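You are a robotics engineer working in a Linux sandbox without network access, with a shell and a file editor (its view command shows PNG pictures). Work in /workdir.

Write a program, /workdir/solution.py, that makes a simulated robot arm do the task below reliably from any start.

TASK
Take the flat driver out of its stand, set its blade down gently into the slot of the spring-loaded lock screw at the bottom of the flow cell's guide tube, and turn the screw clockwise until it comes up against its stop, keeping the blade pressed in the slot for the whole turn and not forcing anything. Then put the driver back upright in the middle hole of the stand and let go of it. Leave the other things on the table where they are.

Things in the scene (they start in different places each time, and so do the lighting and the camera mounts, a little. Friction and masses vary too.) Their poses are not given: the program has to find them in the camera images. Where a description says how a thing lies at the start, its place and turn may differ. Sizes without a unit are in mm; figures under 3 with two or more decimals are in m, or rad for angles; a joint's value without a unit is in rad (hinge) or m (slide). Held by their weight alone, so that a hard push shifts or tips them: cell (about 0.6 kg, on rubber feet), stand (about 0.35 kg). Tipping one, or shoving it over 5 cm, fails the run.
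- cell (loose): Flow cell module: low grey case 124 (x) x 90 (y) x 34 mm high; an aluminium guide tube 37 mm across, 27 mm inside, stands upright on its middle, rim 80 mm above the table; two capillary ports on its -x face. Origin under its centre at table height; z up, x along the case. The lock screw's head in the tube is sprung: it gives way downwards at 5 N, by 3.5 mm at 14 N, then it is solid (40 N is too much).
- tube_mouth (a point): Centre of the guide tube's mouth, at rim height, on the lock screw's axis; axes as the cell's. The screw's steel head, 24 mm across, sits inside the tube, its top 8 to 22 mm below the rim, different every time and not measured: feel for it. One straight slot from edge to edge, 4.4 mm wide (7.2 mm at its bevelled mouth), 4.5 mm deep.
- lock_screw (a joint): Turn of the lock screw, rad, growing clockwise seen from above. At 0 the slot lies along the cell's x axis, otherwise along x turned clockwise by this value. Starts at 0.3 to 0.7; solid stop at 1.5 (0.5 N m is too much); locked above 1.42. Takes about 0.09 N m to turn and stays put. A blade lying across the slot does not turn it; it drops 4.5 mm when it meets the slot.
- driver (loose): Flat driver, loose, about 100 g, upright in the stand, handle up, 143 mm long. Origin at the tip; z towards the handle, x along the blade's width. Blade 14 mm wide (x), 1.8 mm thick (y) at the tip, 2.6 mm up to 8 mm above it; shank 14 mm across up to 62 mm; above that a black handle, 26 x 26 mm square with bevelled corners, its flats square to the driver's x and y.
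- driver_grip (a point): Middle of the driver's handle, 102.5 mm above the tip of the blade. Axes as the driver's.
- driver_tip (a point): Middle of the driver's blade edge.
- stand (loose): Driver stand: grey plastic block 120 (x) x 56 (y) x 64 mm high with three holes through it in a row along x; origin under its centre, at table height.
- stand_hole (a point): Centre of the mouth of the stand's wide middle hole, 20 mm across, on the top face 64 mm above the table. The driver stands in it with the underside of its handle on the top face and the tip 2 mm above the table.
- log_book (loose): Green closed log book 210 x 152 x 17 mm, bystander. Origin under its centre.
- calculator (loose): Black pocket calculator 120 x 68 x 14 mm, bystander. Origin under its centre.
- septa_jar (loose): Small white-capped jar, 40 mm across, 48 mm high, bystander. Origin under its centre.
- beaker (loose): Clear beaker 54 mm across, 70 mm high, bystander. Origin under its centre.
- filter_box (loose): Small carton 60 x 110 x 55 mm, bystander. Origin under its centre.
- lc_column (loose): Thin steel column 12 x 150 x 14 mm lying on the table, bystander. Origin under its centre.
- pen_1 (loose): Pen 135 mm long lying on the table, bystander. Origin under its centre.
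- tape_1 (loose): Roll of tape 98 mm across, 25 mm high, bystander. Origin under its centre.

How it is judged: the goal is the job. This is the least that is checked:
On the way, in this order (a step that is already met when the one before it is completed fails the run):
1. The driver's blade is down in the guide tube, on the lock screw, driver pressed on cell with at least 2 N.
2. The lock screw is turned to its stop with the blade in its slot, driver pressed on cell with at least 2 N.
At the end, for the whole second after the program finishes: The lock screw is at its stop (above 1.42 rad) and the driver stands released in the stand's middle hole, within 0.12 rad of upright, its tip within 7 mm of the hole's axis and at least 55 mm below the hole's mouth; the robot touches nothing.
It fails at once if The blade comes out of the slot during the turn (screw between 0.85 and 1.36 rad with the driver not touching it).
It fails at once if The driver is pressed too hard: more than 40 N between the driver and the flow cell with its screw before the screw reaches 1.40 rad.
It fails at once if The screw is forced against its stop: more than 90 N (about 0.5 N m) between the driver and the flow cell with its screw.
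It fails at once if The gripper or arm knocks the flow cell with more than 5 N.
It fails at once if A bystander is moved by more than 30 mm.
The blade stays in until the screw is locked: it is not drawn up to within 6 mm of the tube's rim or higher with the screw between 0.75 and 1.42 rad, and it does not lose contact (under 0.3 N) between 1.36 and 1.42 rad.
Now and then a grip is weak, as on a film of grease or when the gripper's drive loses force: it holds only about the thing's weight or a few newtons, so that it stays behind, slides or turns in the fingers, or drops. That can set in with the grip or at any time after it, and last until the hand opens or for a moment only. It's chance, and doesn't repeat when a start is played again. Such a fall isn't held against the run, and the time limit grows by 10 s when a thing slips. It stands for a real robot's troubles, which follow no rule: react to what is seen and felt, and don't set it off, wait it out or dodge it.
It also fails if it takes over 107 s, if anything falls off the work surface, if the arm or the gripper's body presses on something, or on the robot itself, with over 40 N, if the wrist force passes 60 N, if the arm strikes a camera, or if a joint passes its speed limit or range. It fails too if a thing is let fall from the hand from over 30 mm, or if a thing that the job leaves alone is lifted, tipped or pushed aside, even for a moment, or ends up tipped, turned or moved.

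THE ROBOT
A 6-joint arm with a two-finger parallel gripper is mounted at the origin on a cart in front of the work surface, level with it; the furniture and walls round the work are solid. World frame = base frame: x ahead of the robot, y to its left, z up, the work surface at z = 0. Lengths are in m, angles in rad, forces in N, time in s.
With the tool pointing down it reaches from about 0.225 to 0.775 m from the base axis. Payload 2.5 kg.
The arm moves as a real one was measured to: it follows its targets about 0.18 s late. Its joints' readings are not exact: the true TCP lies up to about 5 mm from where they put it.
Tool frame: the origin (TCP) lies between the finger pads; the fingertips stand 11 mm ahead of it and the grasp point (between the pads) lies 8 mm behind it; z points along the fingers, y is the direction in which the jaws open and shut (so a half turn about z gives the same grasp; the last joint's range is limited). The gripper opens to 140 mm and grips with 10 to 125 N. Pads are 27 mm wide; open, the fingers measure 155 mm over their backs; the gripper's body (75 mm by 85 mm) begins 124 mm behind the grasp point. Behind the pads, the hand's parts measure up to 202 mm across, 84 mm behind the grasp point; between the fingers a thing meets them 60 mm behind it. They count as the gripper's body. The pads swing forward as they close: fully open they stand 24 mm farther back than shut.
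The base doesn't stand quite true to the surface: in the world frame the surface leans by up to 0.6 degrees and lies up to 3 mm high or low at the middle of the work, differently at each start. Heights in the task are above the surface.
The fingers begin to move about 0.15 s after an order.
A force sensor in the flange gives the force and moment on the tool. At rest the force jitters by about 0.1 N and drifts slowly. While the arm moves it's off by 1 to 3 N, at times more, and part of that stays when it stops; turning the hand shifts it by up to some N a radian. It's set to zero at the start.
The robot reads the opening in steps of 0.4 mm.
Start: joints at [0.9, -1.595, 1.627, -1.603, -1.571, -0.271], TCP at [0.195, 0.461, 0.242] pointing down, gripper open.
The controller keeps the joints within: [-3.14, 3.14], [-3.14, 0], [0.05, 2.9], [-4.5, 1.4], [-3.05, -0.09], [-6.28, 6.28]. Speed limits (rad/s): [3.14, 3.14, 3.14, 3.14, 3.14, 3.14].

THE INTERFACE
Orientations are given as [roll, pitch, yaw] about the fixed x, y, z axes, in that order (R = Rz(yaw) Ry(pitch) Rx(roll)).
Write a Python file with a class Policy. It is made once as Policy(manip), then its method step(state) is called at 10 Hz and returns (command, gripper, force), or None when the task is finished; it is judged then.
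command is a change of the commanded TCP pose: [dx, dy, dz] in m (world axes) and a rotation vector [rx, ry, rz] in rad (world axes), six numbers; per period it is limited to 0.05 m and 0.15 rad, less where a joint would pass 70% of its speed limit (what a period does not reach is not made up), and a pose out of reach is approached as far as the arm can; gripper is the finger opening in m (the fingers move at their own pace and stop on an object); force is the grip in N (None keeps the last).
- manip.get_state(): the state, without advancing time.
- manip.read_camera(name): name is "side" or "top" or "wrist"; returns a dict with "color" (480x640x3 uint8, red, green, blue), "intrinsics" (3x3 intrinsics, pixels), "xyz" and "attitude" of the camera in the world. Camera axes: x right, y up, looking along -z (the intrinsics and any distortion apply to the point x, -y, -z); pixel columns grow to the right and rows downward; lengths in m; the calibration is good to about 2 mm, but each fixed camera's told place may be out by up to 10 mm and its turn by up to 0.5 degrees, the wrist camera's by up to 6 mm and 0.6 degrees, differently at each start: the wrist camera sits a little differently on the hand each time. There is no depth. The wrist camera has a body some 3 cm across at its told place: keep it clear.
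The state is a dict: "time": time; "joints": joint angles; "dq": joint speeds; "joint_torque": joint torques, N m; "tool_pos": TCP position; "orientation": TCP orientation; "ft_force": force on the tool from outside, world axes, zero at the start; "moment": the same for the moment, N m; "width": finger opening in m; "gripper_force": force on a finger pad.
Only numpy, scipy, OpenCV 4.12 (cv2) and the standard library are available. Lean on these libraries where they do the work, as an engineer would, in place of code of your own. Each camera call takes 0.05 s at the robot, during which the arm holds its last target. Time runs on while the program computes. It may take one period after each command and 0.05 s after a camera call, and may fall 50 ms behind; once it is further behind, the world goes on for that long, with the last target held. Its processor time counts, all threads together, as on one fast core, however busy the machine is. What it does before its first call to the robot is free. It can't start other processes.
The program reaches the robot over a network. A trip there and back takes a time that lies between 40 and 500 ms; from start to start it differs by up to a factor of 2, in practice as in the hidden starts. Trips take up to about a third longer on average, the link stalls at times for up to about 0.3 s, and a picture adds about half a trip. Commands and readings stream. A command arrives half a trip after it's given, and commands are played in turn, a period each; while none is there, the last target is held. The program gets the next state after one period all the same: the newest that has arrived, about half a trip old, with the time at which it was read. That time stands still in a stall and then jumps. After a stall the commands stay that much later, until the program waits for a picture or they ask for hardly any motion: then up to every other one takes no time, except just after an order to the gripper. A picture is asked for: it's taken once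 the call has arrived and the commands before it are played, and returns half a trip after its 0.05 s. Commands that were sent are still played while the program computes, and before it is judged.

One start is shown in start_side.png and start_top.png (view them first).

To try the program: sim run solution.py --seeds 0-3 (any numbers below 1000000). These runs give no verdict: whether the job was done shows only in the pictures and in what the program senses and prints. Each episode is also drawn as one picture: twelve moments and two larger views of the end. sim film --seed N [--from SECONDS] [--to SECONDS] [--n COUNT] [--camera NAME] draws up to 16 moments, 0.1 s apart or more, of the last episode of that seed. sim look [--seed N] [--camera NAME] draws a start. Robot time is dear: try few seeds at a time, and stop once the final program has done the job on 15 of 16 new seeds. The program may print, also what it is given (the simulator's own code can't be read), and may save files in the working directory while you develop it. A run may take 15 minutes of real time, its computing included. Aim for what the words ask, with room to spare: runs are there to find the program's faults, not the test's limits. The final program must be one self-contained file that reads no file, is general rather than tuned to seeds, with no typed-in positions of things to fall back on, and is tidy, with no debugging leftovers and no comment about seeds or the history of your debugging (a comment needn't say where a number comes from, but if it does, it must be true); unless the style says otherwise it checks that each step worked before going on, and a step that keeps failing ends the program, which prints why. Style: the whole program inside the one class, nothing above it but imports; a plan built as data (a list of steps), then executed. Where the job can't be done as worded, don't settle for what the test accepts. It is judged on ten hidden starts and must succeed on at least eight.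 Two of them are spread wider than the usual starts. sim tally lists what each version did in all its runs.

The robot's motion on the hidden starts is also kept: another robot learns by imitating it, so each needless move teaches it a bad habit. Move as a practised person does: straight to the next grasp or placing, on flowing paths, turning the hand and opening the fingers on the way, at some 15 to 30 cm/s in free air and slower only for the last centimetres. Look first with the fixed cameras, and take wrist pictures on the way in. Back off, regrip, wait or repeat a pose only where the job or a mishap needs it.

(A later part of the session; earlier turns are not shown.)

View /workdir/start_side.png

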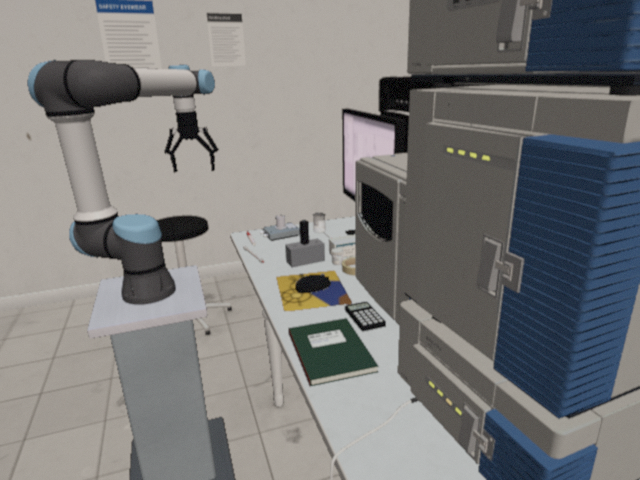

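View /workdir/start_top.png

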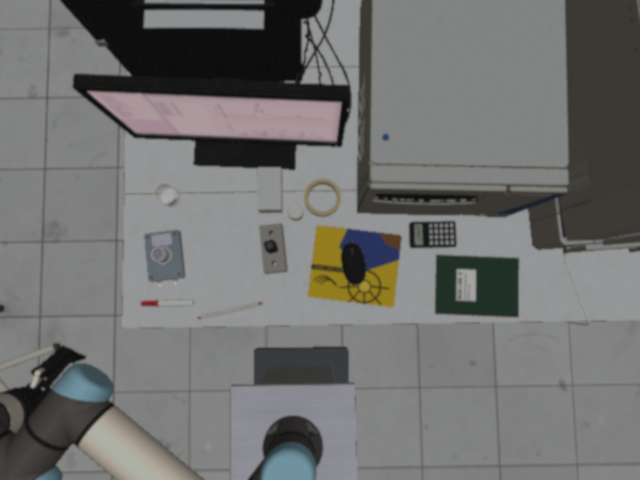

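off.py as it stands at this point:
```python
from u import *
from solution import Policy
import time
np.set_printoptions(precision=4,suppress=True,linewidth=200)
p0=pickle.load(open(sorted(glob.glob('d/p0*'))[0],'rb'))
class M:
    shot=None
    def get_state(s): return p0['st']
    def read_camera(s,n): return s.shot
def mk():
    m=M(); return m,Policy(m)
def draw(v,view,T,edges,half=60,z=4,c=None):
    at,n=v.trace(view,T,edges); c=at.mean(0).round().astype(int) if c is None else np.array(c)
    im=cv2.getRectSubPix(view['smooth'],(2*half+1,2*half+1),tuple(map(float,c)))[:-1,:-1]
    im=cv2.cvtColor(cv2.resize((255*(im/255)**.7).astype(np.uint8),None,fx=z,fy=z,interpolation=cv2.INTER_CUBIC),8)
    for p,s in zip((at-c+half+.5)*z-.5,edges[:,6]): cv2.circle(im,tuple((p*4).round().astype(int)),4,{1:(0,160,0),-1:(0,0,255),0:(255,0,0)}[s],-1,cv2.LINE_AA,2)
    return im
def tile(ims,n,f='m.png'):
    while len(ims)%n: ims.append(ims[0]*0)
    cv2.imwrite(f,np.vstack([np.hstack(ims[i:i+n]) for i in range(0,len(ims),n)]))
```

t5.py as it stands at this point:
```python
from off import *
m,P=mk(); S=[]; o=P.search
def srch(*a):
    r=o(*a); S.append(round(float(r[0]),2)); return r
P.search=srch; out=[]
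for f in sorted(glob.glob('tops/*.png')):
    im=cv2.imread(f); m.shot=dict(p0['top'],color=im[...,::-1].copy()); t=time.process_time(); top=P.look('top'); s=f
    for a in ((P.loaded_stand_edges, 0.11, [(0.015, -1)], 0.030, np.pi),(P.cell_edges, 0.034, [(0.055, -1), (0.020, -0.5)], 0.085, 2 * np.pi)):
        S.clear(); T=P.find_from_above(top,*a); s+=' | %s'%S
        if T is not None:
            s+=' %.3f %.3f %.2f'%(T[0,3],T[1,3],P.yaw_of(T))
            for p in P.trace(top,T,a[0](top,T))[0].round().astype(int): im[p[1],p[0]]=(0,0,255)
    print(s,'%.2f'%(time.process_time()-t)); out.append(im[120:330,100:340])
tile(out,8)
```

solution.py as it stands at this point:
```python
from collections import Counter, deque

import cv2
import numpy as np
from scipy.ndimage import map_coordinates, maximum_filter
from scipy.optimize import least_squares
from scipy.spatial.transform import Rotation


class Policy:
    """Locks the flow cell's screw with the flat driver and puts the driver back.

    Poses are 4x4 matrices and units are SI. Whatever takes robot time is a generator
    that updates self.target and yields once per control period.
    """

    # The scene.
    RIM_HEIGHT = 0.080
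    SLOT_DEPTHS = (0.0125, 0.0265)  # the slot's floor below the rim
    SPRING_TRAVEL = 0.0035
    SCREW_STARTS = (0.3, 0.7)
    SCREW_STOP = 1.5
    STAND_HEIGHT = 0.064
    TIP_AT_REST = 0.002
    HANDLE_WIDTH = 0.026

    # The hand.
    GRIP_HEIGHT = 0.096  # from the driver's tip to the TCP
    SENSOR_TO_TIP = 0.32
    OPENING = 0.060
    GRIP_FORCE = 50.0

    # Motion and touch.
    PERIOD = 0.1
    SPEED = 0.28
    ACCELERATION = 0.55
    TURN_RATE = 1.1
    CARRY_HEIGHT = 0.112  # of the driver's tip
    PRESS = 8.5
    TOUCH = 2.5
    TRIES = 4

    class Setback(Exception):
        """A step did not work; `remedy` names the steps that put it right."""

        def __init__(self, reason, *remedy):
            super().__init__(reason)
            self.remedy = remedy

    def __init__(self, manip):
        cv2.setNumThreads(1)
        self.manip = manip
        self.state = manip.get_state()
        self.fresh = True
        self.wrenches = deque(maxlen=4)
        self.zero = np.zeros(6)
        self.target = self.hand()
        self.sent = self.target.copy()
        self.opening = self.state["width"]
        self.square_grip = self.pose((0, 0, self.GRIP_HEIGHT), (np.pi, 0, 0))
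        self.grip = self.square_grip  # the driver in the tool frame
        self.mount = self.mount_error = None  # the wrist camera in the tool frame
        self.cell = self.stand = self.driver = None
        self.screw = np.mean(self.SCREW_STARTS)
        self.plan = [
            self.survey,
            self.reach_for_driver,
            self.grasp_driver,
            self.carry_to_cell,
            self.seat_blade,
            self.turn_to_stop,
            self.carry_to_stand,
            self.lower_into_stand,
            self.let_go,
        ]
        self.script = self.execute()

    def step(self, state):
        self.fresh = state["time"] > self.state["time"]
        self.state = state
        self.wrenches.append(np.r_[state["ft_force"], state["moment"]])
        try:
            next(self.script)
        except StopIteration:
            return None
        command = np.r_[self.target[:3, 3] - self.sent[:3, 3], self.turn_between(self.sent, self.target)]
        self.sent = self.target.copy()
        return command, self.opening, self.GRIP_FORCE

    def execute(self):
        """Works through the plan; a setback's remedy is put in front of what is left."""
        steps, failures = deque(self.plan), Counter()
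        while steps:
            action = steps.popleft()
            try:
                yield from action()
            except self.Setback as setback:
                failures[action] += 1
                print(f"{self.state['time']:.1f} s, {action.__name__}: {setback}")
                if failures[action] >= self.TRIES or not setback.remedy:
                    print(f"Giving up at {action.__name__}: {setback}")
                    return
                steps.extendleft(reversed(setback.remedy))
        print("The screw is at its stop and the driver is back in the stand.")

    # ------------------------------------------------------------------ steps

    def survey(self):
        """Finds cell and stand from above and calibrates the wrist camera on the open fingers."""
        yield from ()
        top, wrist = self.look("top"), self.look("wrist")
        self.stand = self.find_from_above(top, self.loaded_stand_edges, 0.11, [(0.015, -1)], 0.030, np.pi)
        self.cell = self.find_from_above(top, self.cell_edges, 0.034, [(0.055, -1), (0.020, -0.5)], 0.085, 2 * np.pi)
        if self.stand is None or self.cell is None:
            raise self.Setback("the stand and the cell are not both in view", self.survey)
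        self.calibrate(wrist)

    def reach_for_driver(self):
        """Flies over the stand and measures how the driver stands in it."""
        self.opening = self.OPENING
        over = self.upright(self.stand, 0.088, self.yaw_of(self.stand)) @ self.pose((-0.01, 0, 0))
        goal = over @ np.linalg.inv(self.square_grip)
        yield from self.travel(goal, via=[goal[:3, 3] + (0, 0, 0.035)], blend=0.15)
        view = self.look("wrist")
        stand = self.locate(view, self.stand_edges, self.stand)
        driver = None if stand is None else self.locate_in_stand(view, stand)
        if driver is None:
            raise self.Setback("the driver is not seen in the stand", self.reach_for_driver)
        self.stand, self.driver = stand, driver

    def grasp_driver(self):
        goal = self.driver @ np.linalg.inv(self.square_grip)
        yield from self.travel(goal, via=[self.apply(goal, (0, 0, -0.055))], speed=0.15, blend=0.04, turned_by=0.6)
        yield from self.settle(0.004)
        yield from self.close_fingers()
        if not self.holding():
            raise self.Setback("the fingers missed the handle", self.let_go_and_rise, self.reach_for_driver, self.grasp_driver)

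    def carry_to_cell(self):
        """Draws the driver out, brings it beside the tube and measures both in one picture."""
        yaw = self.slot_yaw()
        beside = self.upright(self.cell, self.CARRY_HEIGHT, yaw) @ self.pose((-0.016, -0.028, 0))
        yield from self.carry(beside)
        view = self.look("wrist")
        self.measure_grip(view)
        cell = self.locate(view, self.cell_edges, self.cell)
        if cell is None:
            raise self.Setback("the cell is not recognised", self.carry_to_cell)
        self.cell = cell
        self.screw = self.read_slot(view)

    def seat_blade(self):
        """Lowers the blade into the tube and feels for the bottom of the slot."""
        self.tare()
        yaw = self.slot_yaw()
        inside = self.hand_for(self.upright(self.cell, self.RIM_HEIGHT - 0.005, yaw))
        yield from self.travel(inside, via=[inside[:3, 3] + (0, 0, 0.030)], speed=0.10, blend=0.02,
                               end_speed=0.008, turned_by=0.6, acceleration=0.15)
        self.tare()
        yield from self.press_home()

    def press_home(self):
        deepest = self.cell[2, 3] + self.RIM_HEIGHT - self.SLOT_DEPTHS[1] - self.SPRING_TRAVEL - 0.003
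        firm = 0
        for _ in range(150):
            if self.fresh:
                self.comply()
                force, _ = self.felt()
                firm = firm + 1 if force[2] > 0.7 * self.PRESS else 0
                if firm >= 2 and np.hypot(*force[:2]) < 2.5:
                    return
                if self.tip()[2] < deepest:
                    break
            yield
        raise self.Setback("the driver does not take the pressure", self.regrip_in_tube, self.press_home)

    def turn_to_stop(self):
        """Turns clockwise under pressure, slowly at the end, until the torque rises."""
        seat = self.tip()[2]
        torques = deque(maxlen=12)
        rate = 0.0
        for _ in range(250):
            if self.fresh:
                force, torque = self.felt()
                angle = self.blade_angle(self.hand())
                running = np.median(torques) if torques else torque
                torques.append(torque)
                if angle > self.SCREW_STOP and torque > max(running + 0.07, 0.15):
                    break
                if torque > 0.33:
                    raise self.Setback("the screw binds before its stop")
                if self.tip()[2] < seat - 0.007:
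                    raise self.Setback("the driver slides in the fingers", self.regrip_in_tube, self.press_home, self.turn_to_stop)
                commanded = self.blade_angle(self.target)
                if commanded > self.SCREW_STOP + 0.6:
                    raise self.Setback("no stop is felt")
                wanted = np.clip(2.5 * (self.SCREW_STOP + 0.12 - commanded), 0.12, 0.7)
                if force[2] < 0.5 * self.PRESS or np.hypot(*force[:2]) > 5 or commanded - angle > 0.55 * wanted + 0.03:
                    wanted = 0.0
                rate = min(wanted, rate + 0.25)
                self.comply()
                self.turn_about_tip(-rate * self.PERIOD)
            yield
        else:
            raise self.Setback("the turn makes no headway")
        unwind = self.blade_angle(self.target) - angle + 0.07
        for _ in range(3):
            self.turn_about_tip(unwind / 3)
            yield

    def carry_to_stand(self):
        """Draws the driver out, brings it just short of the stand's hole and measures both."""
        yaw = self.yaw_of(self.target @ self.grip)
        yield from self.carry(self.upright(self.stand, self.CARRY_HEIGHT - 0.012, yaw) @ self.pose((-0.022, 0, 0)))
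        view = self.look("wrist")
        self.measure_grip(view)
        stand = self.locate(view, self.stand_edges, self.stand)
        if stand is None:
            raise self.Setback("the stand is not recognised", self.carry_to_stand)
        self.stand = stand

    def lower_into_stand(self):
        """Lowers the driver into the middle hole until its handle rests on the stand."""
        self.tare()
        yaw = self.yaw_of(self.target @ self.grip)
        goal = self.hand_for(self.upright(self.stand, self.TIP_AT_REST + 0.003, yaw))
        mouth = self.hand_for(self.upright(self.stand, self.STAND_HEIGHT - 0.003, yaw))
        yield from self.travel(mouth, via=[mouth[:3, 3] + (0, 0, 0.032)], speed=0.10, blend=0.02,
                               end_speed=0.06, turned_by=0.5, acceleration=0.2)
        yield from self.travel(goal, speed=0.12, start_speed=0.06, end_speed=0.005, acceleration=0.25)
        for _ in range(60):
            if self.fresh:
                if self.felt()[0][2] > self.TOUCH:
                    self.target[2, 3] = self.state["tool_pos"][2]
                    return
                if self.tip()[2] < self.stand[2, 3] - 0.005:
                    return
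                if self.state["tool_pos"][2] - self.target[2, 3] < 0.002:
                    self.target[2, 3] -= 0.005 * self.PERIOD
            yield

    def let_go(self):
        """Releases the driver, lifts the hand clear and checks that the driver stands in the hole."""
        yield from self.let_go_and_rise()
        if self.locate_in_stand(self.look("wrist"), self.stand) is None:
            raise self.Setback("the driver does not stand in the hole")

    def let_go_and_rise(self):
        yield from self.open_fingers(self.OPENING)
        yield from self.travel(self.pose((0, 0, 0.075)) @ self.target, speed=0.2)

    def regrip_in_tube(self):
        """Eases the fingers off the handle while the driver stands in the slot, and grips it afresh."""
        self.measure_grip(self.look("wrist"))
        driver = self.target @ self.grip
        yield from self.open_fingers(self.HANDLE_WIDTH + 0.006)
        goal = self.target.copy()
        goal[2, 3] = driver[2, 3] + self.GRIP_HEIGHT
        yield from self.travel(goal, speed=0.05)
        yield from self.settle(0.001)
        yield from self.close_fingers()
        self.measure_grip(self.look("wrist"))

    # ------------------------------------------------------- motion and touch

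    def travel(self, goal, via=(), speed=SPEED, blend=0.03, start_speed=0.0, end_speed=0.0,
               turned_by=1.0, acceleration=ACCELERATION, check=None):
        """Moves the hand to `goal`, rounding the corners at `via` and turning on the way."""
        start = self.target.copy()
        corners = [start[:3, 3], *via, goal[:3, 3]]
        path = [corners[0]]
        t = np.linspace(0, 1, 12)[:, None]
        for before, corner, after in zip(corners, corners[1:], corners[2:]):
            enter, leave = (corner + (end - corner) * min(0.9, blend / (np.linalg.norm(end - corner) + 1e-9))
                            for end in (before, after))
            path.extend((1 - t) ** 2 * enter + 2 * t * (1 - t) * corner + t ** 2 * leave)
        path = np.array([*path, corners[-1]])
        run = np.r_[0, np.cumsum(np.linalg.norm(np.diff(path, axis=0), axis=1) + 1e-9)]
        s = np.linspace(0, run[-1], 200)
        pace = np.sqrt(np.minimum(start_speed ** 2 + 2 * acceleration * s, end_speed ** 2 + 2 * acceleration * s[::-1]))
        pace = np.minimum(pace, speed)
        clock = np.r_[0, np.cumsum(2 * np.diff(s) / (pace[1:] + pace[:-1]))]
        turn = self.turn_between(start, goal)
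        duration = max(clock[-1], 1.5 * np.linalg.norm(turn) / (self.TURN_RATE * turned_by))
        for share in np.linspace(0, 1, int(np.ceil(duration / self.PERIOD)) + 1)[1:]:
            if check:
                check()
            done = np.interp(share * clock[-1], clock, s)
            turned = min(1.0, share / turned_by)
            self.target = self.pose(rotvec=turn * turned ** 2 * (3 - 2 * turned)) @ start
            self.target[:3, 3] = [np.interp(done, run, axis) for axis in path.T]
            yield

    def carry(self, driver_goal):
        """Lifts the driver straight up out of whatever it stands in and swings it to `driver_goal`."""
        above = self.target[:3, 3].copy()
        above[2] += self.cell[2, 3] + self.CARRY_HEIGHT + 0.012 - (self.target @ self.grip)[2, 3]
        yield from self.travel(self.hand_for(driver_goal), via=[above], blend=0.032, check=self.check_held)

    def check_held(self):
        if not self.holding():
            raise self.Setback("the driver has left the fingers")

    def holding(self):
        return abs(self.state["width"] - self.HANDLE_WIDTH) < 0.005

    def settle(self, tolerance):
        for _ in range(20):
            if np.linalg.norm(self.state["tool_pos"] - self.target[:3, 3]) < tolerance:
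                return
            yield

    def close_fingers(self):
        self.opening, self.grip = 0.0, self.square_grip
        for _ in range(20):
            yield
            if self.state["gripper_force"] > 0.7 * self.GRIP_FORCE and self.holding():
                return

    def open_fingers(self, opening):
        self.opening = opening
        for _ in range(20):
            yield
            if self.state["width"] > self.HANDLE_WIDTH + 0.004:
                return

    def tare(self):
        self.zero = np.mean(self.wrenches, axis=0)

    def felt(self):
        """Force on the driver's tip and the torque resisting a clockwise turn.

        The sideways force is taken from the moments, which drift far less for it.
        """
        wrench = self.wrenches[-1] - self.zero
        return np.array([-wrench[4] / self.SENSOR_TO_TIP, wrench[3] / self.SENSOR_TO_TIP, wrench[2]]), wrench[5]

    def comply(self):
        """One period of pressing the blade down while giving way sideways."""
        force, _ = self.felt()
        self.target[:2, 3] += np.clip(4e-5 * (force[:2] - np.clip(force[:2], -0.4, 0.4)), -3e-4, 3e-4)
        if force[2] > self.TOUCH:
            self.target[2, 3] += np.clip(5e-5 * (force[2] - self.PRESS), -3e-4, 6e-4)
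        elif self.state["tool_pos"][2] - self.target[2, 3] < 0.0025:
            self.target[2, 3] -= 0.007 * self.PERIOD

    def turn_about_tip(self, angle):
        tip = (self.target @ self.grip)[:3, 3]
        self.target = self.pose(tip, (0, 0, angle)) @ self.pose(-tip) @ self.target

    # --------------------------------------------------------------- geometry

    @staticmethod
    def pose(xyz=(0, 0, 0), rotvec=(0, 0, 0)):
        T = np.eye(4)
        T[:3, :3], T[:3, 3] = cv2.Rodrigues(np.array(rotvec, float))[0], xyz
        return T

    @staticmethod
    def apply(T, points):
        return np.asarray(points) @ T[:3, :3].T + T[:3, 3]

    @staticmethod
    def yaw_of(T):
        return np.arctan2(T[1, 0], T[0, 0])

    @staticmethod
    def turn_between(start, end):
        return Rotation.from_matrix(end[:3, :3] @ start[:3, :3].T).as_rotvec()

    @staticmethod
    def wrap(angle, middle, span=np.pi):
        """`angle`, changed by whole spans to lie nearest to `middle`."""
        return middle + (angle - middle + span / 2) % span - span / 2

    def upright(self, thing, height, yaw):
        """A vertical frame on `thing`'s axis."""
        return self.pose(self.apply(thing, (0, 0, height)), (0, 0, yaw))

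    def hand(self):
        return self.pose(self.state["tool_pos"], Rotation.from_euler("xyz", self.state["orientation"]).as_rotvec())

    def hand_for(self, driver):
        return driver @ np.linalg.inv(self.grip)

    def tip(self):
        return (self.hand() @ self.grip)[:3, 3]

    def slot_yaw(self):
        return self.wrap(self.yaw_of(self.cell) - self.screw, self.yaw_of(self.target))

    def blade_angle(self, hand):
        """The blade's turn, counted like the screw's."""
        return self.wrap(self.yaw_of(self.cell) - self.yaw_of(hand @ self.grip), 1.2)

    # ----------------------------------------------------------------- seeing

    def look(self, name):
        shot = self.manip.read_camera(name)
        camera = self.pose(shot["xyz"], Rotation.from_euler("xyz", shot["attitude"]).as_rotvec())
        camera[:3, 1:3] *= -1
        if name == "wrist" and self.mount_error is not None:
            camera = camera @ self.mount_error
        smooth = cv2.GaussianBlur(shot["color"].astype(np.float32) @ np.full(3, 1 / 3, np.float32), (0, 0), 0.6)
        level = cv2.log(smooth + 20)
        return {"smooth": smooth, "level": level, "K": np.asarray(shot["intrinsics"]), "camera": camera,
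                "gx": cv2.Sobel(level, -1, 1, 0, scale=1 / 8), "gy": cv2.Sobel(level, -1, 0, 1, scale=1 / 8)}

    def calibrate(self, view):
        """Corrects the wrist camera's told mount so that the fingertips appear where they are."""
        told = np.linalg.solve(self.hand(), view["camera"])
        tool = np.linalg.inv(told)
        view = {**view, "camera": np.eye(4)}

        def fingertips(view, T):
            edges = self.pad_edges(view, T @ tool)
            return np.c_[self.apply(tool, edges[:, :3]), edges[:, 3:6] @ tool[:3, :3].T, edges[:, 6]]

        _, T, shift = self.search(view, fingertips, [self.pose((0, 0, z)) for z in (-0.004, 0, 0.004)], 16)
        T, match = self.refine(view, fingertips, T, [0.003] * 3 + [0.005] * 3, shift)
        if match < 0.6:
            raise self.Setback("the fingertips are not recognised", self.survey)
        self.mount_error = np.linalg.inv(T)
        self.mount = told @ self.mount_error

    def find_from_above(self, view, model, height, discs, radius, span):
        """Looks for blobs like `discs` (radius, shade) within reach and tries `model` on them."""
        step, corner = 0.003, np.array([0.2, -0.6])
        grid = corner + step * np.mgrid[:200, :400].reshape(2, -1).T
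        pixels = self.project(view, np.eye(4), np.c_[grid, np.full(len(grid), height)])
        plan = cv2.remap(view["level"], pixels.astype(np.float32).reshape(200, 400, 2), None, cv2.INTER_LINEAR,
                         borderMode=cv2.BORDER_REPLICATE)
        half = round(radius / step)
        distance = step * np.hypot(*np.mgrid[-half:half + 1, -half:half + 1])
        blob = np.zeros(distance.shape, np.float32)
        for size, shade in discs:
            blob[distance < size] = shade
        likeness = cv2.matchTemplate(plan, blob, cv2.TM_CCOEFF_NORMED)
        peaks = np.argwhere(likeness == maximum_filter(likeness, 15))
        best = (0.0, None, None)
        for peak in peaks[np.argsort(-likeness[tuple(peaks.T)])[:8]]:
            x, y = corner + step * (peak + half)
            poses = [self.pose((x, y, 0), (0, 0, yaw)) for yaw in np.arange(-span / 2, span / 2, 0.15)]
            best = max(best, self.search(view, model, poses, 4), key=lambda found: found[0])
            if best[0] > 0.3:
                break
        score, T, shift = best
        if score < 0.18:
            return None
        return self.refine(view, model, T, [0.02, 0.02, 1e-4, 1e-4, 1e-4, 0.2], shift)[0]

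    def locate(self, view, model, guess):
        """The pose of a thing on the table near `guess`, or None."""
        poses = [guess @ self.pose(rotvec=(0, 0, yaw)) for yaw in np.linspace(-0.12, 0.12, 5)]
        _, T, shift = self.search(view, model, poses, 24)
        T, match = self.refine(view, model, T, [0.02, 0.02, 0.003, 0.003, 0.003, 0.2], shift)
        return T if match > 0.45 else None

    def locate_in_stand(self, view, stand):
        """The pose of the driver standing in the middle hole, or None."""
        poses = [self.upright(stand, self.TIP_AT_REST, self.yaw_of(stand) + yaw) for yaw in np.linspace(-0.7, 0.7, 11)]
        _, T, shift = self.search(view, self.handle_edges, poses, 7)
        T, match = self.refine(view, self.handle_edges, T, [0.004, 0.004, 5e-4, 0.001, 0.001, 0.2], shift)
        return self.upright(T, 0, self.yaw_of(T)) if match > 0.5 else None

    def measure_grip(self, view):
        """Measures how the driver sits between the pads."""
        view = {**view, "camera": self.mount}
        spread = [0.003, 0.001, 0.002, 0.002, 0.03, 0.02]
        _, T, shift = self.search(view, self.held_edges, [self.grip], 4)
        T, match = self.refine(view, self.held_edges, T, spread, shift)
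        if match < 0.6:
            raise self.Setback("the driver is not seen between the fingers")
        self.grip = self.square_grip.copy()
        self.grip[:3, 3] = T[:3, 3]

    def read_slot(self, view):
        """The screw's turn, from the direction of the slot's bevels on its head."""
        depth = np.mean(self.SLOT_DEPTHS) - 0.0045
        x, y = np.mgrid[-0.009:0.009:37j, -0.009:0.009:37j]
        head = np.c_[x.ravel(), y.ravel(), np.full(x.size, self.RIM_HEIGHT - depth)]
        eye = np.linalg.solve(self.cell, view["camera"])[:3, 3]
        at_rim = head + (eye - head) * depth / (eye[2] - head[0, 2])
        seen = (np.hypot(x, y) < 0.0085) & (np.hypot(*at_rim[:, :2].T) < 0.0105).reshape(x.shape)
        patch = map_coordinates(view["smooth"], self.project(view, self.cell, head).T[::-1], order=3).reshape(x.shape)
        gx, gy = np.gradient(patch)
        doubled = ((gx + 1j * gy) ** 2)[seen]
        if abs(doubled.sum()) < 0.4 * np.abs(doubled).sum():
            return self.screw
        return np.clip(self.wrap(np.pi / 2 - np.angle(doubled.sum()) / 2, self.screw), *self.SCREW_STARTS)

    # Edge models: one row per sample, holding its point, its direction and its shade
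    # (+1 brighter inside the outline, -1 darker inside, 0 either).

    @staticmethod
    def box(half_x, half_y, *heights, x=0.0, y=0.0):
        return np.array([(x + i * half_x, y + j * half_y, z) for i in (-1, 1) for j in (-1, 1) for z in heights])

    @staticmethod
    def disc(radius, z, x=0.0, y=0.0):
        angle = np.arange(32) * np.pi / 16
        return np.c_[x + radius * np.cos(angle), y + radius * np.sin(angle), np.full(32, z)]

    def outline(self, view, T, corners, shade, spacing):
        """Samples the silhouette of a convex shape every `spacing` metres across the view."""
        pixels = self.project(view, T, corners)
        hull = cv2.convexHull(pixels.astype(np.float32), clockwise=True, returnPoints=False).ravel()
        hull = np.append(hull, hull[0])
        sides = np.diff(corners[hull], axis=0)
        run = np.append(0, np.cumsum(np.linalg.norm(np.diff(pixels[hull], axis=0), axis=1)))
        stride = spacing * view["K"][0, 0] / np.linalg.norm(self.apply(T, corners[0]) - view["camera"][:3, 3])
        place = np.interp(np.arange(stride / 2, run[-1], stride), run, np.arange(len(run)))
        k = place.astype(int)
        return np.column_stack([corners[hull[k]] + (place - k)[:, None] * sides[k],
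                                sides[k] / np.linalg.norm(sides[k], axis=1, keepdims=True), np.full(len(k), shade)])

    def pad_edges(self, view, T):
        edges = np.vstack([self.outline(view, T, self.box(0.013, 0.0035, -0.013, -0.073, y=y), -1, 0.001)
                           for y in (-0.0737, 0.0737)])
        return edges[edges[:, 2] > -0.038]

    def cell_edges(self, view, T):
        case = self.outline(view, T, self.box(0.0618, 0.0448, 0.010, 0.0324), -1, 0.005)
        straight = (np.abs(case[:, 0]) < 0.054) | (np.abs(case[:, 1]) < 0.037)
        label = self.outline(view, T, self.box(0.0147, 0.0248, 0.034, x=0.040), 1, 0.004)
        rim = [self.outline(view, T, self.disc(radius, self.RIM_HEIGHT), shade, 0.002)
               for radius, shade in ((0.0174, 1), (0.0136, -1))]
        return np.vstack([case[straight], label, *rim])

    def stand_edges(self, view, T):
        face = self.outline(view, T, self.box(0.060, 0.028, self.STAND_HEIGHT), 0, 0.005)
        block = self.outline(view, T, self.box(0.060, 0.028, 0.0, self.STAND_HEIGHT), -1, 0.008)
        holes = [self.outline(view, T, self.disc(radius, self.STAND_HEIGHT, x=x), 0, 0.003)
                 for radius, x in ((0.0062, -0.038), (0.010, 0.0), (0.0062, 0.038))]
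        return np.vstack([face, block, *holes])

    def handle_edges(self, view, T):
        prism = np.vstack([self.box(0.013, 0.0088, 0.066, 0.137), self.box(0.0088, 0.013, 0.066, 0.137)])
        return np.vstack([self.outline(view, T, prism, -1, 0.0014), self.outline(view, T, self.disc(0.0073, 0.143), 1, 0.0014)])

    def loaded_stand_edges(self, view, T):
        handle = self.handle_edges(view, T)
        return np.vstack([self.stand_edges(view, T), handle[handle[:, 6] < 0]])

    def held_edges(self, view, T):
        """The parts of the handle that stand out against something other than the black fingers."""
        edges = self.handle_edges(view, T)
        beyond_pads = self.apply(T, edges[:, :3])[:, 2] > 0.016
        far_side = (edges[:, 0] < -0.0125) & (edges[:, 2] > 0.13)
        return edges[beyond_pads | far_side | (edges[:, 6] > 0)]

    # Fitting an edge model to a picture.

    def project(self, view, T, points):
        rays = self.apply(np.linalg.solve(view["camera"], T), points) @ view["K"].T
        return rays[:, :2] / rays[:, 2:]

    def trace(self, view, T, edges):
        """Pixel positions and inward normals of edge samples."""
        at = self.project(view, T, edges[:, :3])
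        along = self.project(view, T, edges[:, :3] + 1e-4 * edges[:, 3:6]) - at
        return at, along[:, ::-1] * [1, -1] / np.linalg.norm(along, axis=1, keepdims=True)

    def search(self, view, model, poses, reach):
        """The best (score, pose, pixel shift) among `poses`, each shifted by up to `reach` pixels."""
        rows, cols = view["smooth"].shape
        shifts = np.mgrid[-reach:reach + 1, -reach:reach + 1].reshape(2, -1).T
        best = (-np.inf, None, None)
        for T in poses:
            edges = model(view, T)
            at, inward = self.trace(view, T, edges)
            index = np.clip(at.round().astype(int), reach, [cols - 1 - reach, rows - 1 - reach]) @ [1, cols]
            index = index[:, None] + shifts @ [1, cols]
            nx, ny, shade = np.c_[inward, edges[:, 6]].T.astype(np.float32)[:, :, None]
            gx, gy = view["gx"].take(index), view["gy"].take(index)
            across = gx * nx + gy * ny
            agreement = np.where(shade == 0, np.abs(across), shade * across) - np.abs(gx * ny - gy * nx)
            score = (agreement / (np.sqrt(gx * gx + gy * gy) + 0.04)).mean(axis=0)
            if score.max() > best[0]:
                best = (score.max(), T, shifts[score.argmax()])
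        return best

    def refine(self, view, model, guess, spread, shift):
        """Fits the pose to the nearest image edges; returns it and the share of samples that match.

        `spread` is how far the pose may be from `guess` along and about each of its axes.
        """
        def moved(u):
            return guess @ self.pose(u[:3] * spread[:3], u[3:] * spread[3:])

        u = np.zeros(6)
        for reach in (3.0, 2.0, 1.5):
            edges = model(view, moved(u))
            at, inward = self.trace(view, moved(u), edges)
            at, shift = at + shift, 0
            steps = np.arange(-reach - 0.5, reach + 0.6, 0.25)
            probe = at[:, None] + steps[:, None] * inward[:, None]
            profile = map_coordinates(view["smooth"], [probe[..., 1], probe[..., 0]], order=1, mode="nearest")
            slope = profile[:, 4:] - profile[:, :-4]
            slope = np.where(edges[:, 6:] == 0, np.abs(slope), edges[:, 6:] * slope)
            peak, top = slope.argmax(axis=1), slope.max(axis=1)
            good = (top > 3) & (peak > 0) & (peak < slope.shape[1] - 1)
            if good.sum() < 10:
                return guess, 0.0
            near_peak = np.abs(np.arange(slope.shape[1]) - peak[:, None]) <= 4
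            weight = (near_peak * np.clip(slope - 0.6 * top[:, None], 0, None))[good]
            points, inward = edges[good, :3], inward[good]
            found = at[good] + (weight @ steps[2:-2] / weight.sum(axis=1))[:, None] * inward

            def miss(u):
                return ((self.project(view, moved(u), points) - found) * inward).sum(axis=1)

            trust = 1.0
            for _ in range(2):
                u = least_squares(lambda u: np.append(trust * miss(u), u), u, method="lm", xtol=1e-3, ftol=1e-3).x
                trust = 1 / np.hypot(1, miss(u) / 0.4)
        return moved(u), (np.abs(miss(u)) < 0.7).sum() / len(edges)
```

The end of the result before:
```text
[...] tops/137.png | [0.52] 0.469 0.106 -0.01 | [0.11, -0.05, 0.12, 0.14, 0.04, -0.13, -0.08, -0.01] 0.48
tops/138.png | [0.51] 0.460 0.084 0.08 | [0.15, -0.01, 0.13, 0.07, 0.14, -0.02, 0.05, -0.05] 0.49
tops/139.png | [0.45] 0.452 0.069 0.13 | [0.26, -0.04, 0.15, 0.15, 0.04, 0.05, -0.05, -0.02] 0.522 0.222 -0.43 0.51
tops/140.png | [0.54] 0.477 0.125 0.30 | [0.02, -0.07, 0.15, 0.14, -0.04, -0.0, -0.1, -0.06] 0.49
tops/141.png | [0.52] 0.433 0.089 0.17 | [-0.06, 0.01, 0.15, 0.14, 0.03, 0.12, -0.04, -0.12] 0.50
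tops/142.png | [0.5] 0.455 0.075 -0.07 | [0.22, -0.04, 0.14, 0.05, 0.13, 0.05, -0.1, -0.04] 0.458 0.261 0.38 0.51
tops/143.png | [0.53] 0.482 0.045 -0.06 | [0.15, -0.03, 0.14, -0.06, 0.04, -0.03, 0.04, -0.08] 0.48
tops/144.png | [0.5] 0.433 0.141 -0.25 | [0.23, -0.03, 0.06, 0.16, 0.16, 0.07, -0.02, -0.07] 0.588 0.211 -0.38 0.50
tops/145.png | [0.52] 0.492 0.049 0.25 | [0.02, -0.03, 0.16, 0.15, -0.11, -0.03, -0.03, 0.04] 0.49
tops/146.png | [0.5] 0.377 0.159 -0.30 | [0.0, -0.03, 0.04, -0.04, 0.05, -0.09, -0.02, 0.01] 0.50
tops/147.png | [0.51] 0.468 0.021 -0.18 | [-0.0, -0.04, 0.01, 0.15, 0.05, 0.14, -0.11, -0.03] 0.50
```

```bash
cd /workdir; python3 - <<'E'
s=open('solution.py').read()
a=s.index('    def cell_edges'); b=s.index('    def stand_edges')
s=s[:a]+'''    def case_edges(self, view, T):
        case = self.outline(view, T, self.box(0.0618, 0.0448, 0.010, 0.0324), -1, 0.005)
        straight = (np.abs(case[:, 0]) < 0.054) | (np.abs(case[:, 1]) < 0.037)
        label = self.outline(view, T, self.box(0.0147, 0.0248, 0.034, x=0.040), 1, 0.004)
        return np.vstack([case[straight], label])

    def cell_edges(self, view, T):
        rim = [self.outline(view, T, self.disc(radius, self.RIM_HEIGHT), shade, 0.002)
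               for radius, shade in ((0.0174, 1), (0.0136, -1))]
        return np.vstack([self.case_edges(view, T), *rim])

'''+s[b:]
s=s.replace('top, self.cell_edges, 0.034','top, self.case_edges, 0.034').replace('model, poses, 4), key','model, poses, 7), key').replace('best[0] > 0.3:','best[0] > 0.38:').replace('score < 0.18','score < 0.3')
open('solution.py','w').write(s)
E
sed -i 's/P.cell_edges/P.case_edges/' t5.py; OMP_NUM_THREADS=1 python3 t5.py
```

View /workdir/m.png

```text
tops/100.png | [0.47] 0.484 0.146 0.27 | [0.57] 0.486 0.311 -0.13 0.17
tops/101.png | [0.49] 0.447 0.091 -0.11 | [0.58] 0.511 0.241 0.05 0.17
tops/102.png | [0.5] 0.425 -0.015 0.29 | [0.57] 0.471 0.165 -0.17 0.17
tops/103.png | [0.52] 0.451 0.096 -0.07 | [0.62] 0.450 0.228 0.30 0.16
tops/104.png | [0.52] 0.473 0.042 0.22 | [0.58] 0.486 0.274 -0.34 0.16
tops/105.png | [0.52] 0.573 0.137 -0.14 | [0.57] 0.481 0.293 0.01 0.16
tops/106.png | [0.62] 0.372 0.177 0.08 | [0.6] 0.582 0.233 0.33 0.15
tops/107.png | [0.51] 0.485 0.026 -0.34 | [0.56] 0.465 0.278 0.21 0.15
tops/108.png | [0.54] 0.467 0.125 0.03 | [0.61] 0.473 0.328 -0.18 0.16
tops/109.png | [0.55] 0.452 0.111 -0.24 | [0.61] 0.470 0.290 -0.04 0.15
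tops/110.png | [0.54] 0.394 0.133 0.26 | [0.6] 0.449 0.264 -0.12 0.15
tops/111.png | [0.54] 0.434 0.077 0.21 | [0.64] 0.570 0.206 -0.29 0.15
tops/112.png | [0.54] 0.534 0.113 0.15 | [0.64] 0.381 0.180 -0.44 0.16
tops/113.png | [0.43] 0.499 0.027 -0.17 | [0.54] 0.561 0.202 0.41 0.16
tops/114.png | [0.51] 0.510 0.119 0.13 | [0.6] 0.508 0.355 0.06 0.16
tops/115.png | [0.51] 0.446 0.101 0.06 | [0.55] 0.457 0.244 -0.07 0.16
tops/116.png | [0.53] 0.528 0.107 -0.05 | [0.58] 0.376 0.399 0.36 0.16
tops/117.png | [0.52] 0.476 0.022 0.29 | [0.5] 0.494 0.268 0.38 0.16
tops/118.png | [0.55] 0.581 0.142 0.05 | [0.51] 0.515 0.318 0.24 0.16
tops/119.png | [0.45] 0.457 0.083 0.35 | [0.64] 0.500 0.296 -0.31 0.16
tops/120.png | [0.56] 0.449 0.161 0.09 | [0.58] 0.475 0.312 0.13 0.21
tops/121.png | [0.48] 0.444 0.078 -0.14 | [0.56] 0.480 0.269 -0.07 0.16
tops/122.png | [0.44] 0.429 0.094 0.30 | [0.57] 0.573 0.343 -0.26 0.22
tops/123.png | [0.54] 0.452 0.023 0.02 | [0.14, 0.56] 0.390 0.284 -0.24 0.28
tops/124.png | [0.5] 0.442 0.067 -0.12 | [0.58] 0.432 0.247 0.21 0.23
tops/125.png | [0.5] 0.497 0.117 -0.30 | [0.59] 0.488 0.279 -0.32 0.15
tops/126.png | [0.61] 0.510 0.175 -0.27 | [0.56] 0.466 0.309 0.43 0.15
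tops/127.png | [0.51] 0.444 0.067 -0.33 | [0.56] 0.571 0.176 0.35 0.15
tops/128.png | [0.57] 0.447 0.053 -0.06 | [0.55] 0.611 0.212 -0.08 0.15
tops/129.png | [0.52] 0.474 0.139 0.26 | [0.61] 0.479 0.323 0.31 0.15
tops/130.png | [0.45] 0.487 0.081 -0.35 | [0.56] 0.572 0.226 -0.04 0.15
tops/131.png | [0.49] 0.480 0.023 -0.07 | [0.55] 0.538 0.199 0.36 0.15
tops/132.png | [0.5] 0.471 0.130 -0.20 | [0.6] 0.498 0.276 0.30 0.15
tops/133.png | [0.08, 0.12, 0.54] 0.457 0.170 0.06 | [0.51] 0.559 0.316 0.06 0.25
tops/134.png | [0.54] 0.421 0.073 -0.24 | [0.65] 0.482 0.253 -0.29 0.15
tops/135.png | [0.51] 0.472 0.045 0.03 | [0.56] 0.497 0.184 0.41 0.16
tops/136.png | [0.45] 0.530 0.044 -0.16 | [0.57] 0.507 0.326 -0.08 0.15
tops/137.png | [0.52] 0.469 0.106 -0.01 | [0.59] 0.541 0.250 0.11 0.15
tops/138.png | [0.51] 0.460 0.084 0.08 | [0.56] 0.502 0.224 0.36 0.15
tops/139.png | [0.45] 0.452 0.069 0.13 | [0.64] 0.521 0.222 -0.42 0.15
tops/140.png | [0.54] 0.477 0.125 0.30 | [0.64] 0.508 0.285 -0.28 0.15
tops/141.png | [0.52] 0.433 0.089 0.17 | [0.13, 0.15, 0.64] 0.396 0.379 -0.32 0.23
tops/142.png | [0.5] 0.455 0.075 -0.07 | [0.53] 0.457 0.261 0.38 0.16
tops/143.png | [0.53] 0.482 0.045 -0.06 | [0.51] 0.501 0.220 -0.21 0.16
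tops/144.png | [0.5] 0.433 0.141 -0.25 | [0.56] 0.587 0.211 -0.37 0.16
tops/145.png | [0.52] 0.492 0.049 0.25 | [0.58] 0.618 0.335 -0.31 0.16
tops/146.png | [0.5] 0.377 0.159 -0.30 | [0.6] 0.469 0.276 -0.14 0.16
tops/147.png | [0.51] 0.468 0.021 -0.18 | [0.46] 0.535 0.225 -0.21 0.16
```

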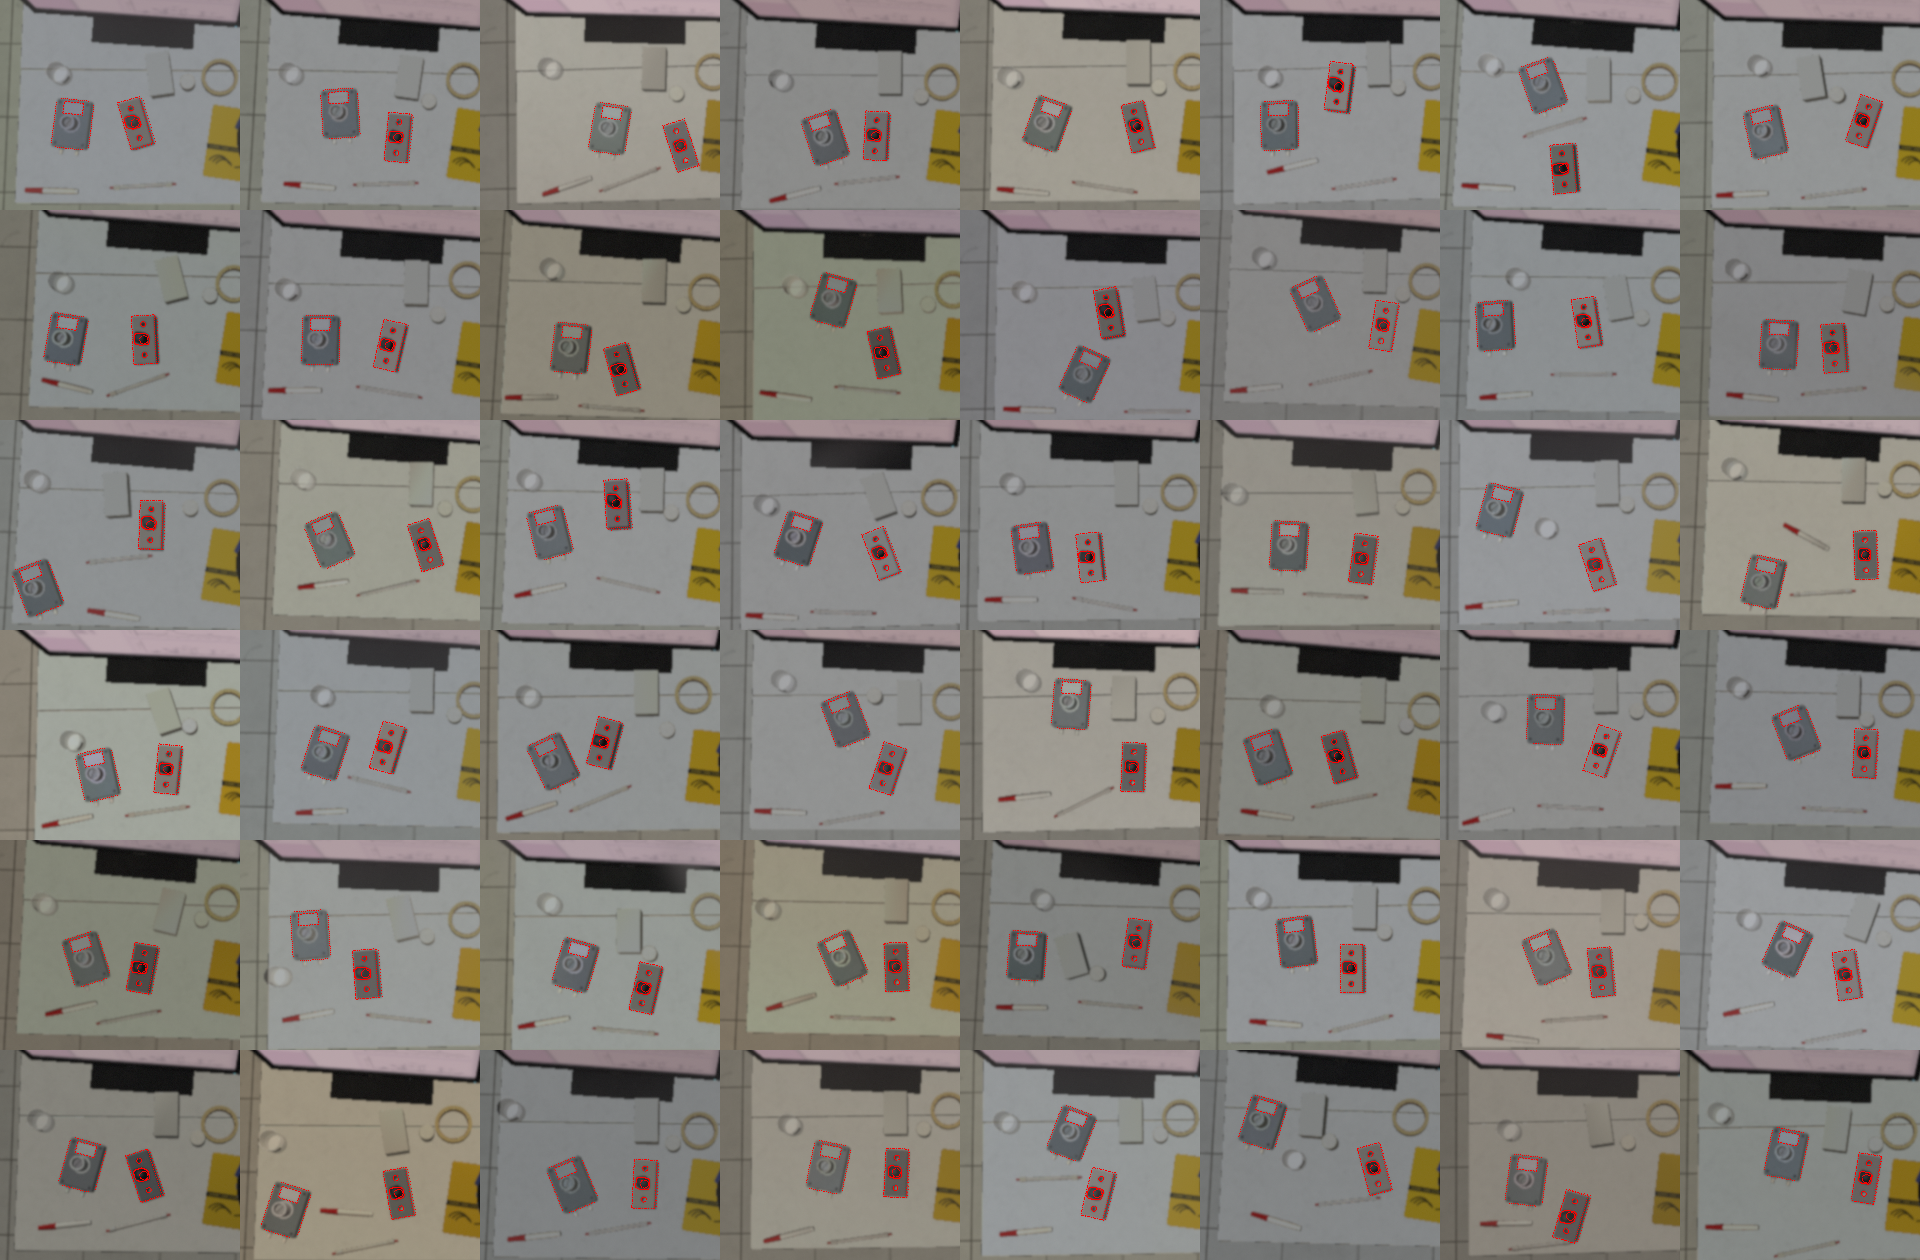

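```bash
cd /workdir; cat > wrap.txt <<'E'


import pickle, time
Base = Policy
class Policy(Base):
    def __init__(s, m):
        s.L=[]; s.pics=[]; s.fits=[]; s.extra=False
        class M:
            def get_state(_): return m.get_state()
            def read_camera(_, n):
                c=m.read_camera(n); s.pics.append((n,c,s.state['time'],s.where())); return c
        super().__init__(M())
    def where(s):
        import sys
        f=sys._getframe(); n=[]
        while f: n.append(f.f_code.co_name); f=f.f_back
        return n[n.index('execute')-1] if 'execute' in n else '?'
    def refine(s, view, model, *a):
        T,q=super().refine(view,model,*a)
        s.fits.append((len(s.pics)-1,model.__name__,T,q,view['camera'],model(view,T))); return T,q
    def step(s, st):
        try: r=super().step(st)
        except Exception:
            s.dump(); raise
        g=s.script.gi_yieldfrom if r is not None else None
        s.L.append((dict(st),s.target.copy(),g.__name__ if g else 'end',s.felt(),s.grip.copy(),None if s.cell is None else s.blade_angle(s.hand()),s.opening))
        if r is None: s.dump()
        return r
    def dump(s):
        key='%d_%d'%(abs(s.pics[0][1]['xyz'][0])*1e5,time.time()%1e5)
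        pickle.dump((s.L,s.pics,s.fits,s.screw),open('/workdir/d/r_%s.pkl'%key,'wb')); print('log',key,'screw %.2f'%s.screw,' '.join('%s:%.2f'%(f[1][:5],f[3]) for f in s.fits))
E
cat > go.sh <<'E'
cat solution.py wrap.txt > dev.py; sim run dev.py --seeds $1
E
cat > lg.py <<'E'
from off import *
import sys
np.set_printoptions(precision=2,suppress=True,linewidth=220,floatmode='fixed',sign=' ')
L,pics,fits,screw=pickle.load(open(glob.glob('d/r_%s*'%sys.argv[1])[-1],'rb'))
m,P=mk(); out=[]
for k,n,T,q,cam,e in fits:
    m.shot=pics[k][1]; v=P.look('top'); v['camera']=cam
    print(pics[k][2:],n,T[:3,3]*1000,Rot.from_matrix(T[:3,:3]).as_euler('xyz')*1000,'%.2f'%q)
    if n not in('fingertips',) and pics[k][0]=='wrist': out.append(draw(P,v,T,e,80,3))
tile(out,4)
if len(sys.argv)>2:
  a,b=map(float,sys.argv[2:4])
  for st,T,n,(F,tq),g,ang,op in L:
    if a<=st['time']<=b: print('%.2f %-8s'%(st['time'],n[:8]),st['tool_pos']*1000,(T[:3,3]-st['tool_pos'])*1000,'a %.3f lead %.3f'%(ang,st['orientation'][2]-P.yaw_of(T)),F,'%.3f w %.1f %.0f'%(tq,st['width']*1000,st['gripper_force']))
E
sh go.sh 0-1
```

```text
seed 0: ran (11.57 s, 0.23 s of it while the program computed)
  peaks (forces smoothed over 0.04 s; joint_speed as a share of its limit): {'wrist_N': 2.15, 'joint_speed': 0.22}
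  printed:
    8.2 s, carry_to_cell: the cell is not recognised
    8.8 s, carry_to_cell: the cell is not recognised
    9.4 s, carry_to_cell: the cell is not recognised
    10.0 s, carry_to_cell: the cell is not recognised
    Giving up at carry_to_cell: the cell is not recognised
    log 41938_22228 screw 0.50 loade:0.67 case_:0.33 finge:1.00 stand:0.78 handl:0.83 held_:0.74 cell_:0.19 held_:0.75 cell_:0.18 held_:0.75 cell_:0.18 held_:0.78 cell_:0.18
seed 1: ran (23.47 s, 0.08 s of it while the program computed)
  peaks (forces smoothed over 0.04 s; joint_speed as a share of its limit): {'wrist_N': 12.75, 'joint_speed': 0.22}
  printed:
    The screw is at its stop and the driver is back in the stand.
    log 42550_22250 screw 0.46 loade:0.60 case_:0.98 finge:0.97 stand:0.85 handl:0.94 held_:0.83 cell_:0.88 held_:0.83 stand:0.93 handl:1.00
seed 0 drawn, picture: /workdir/pics/film_7_0.png
seed 1 drawn, picture: /workdir/pics/film_7_1.png
2 run
```

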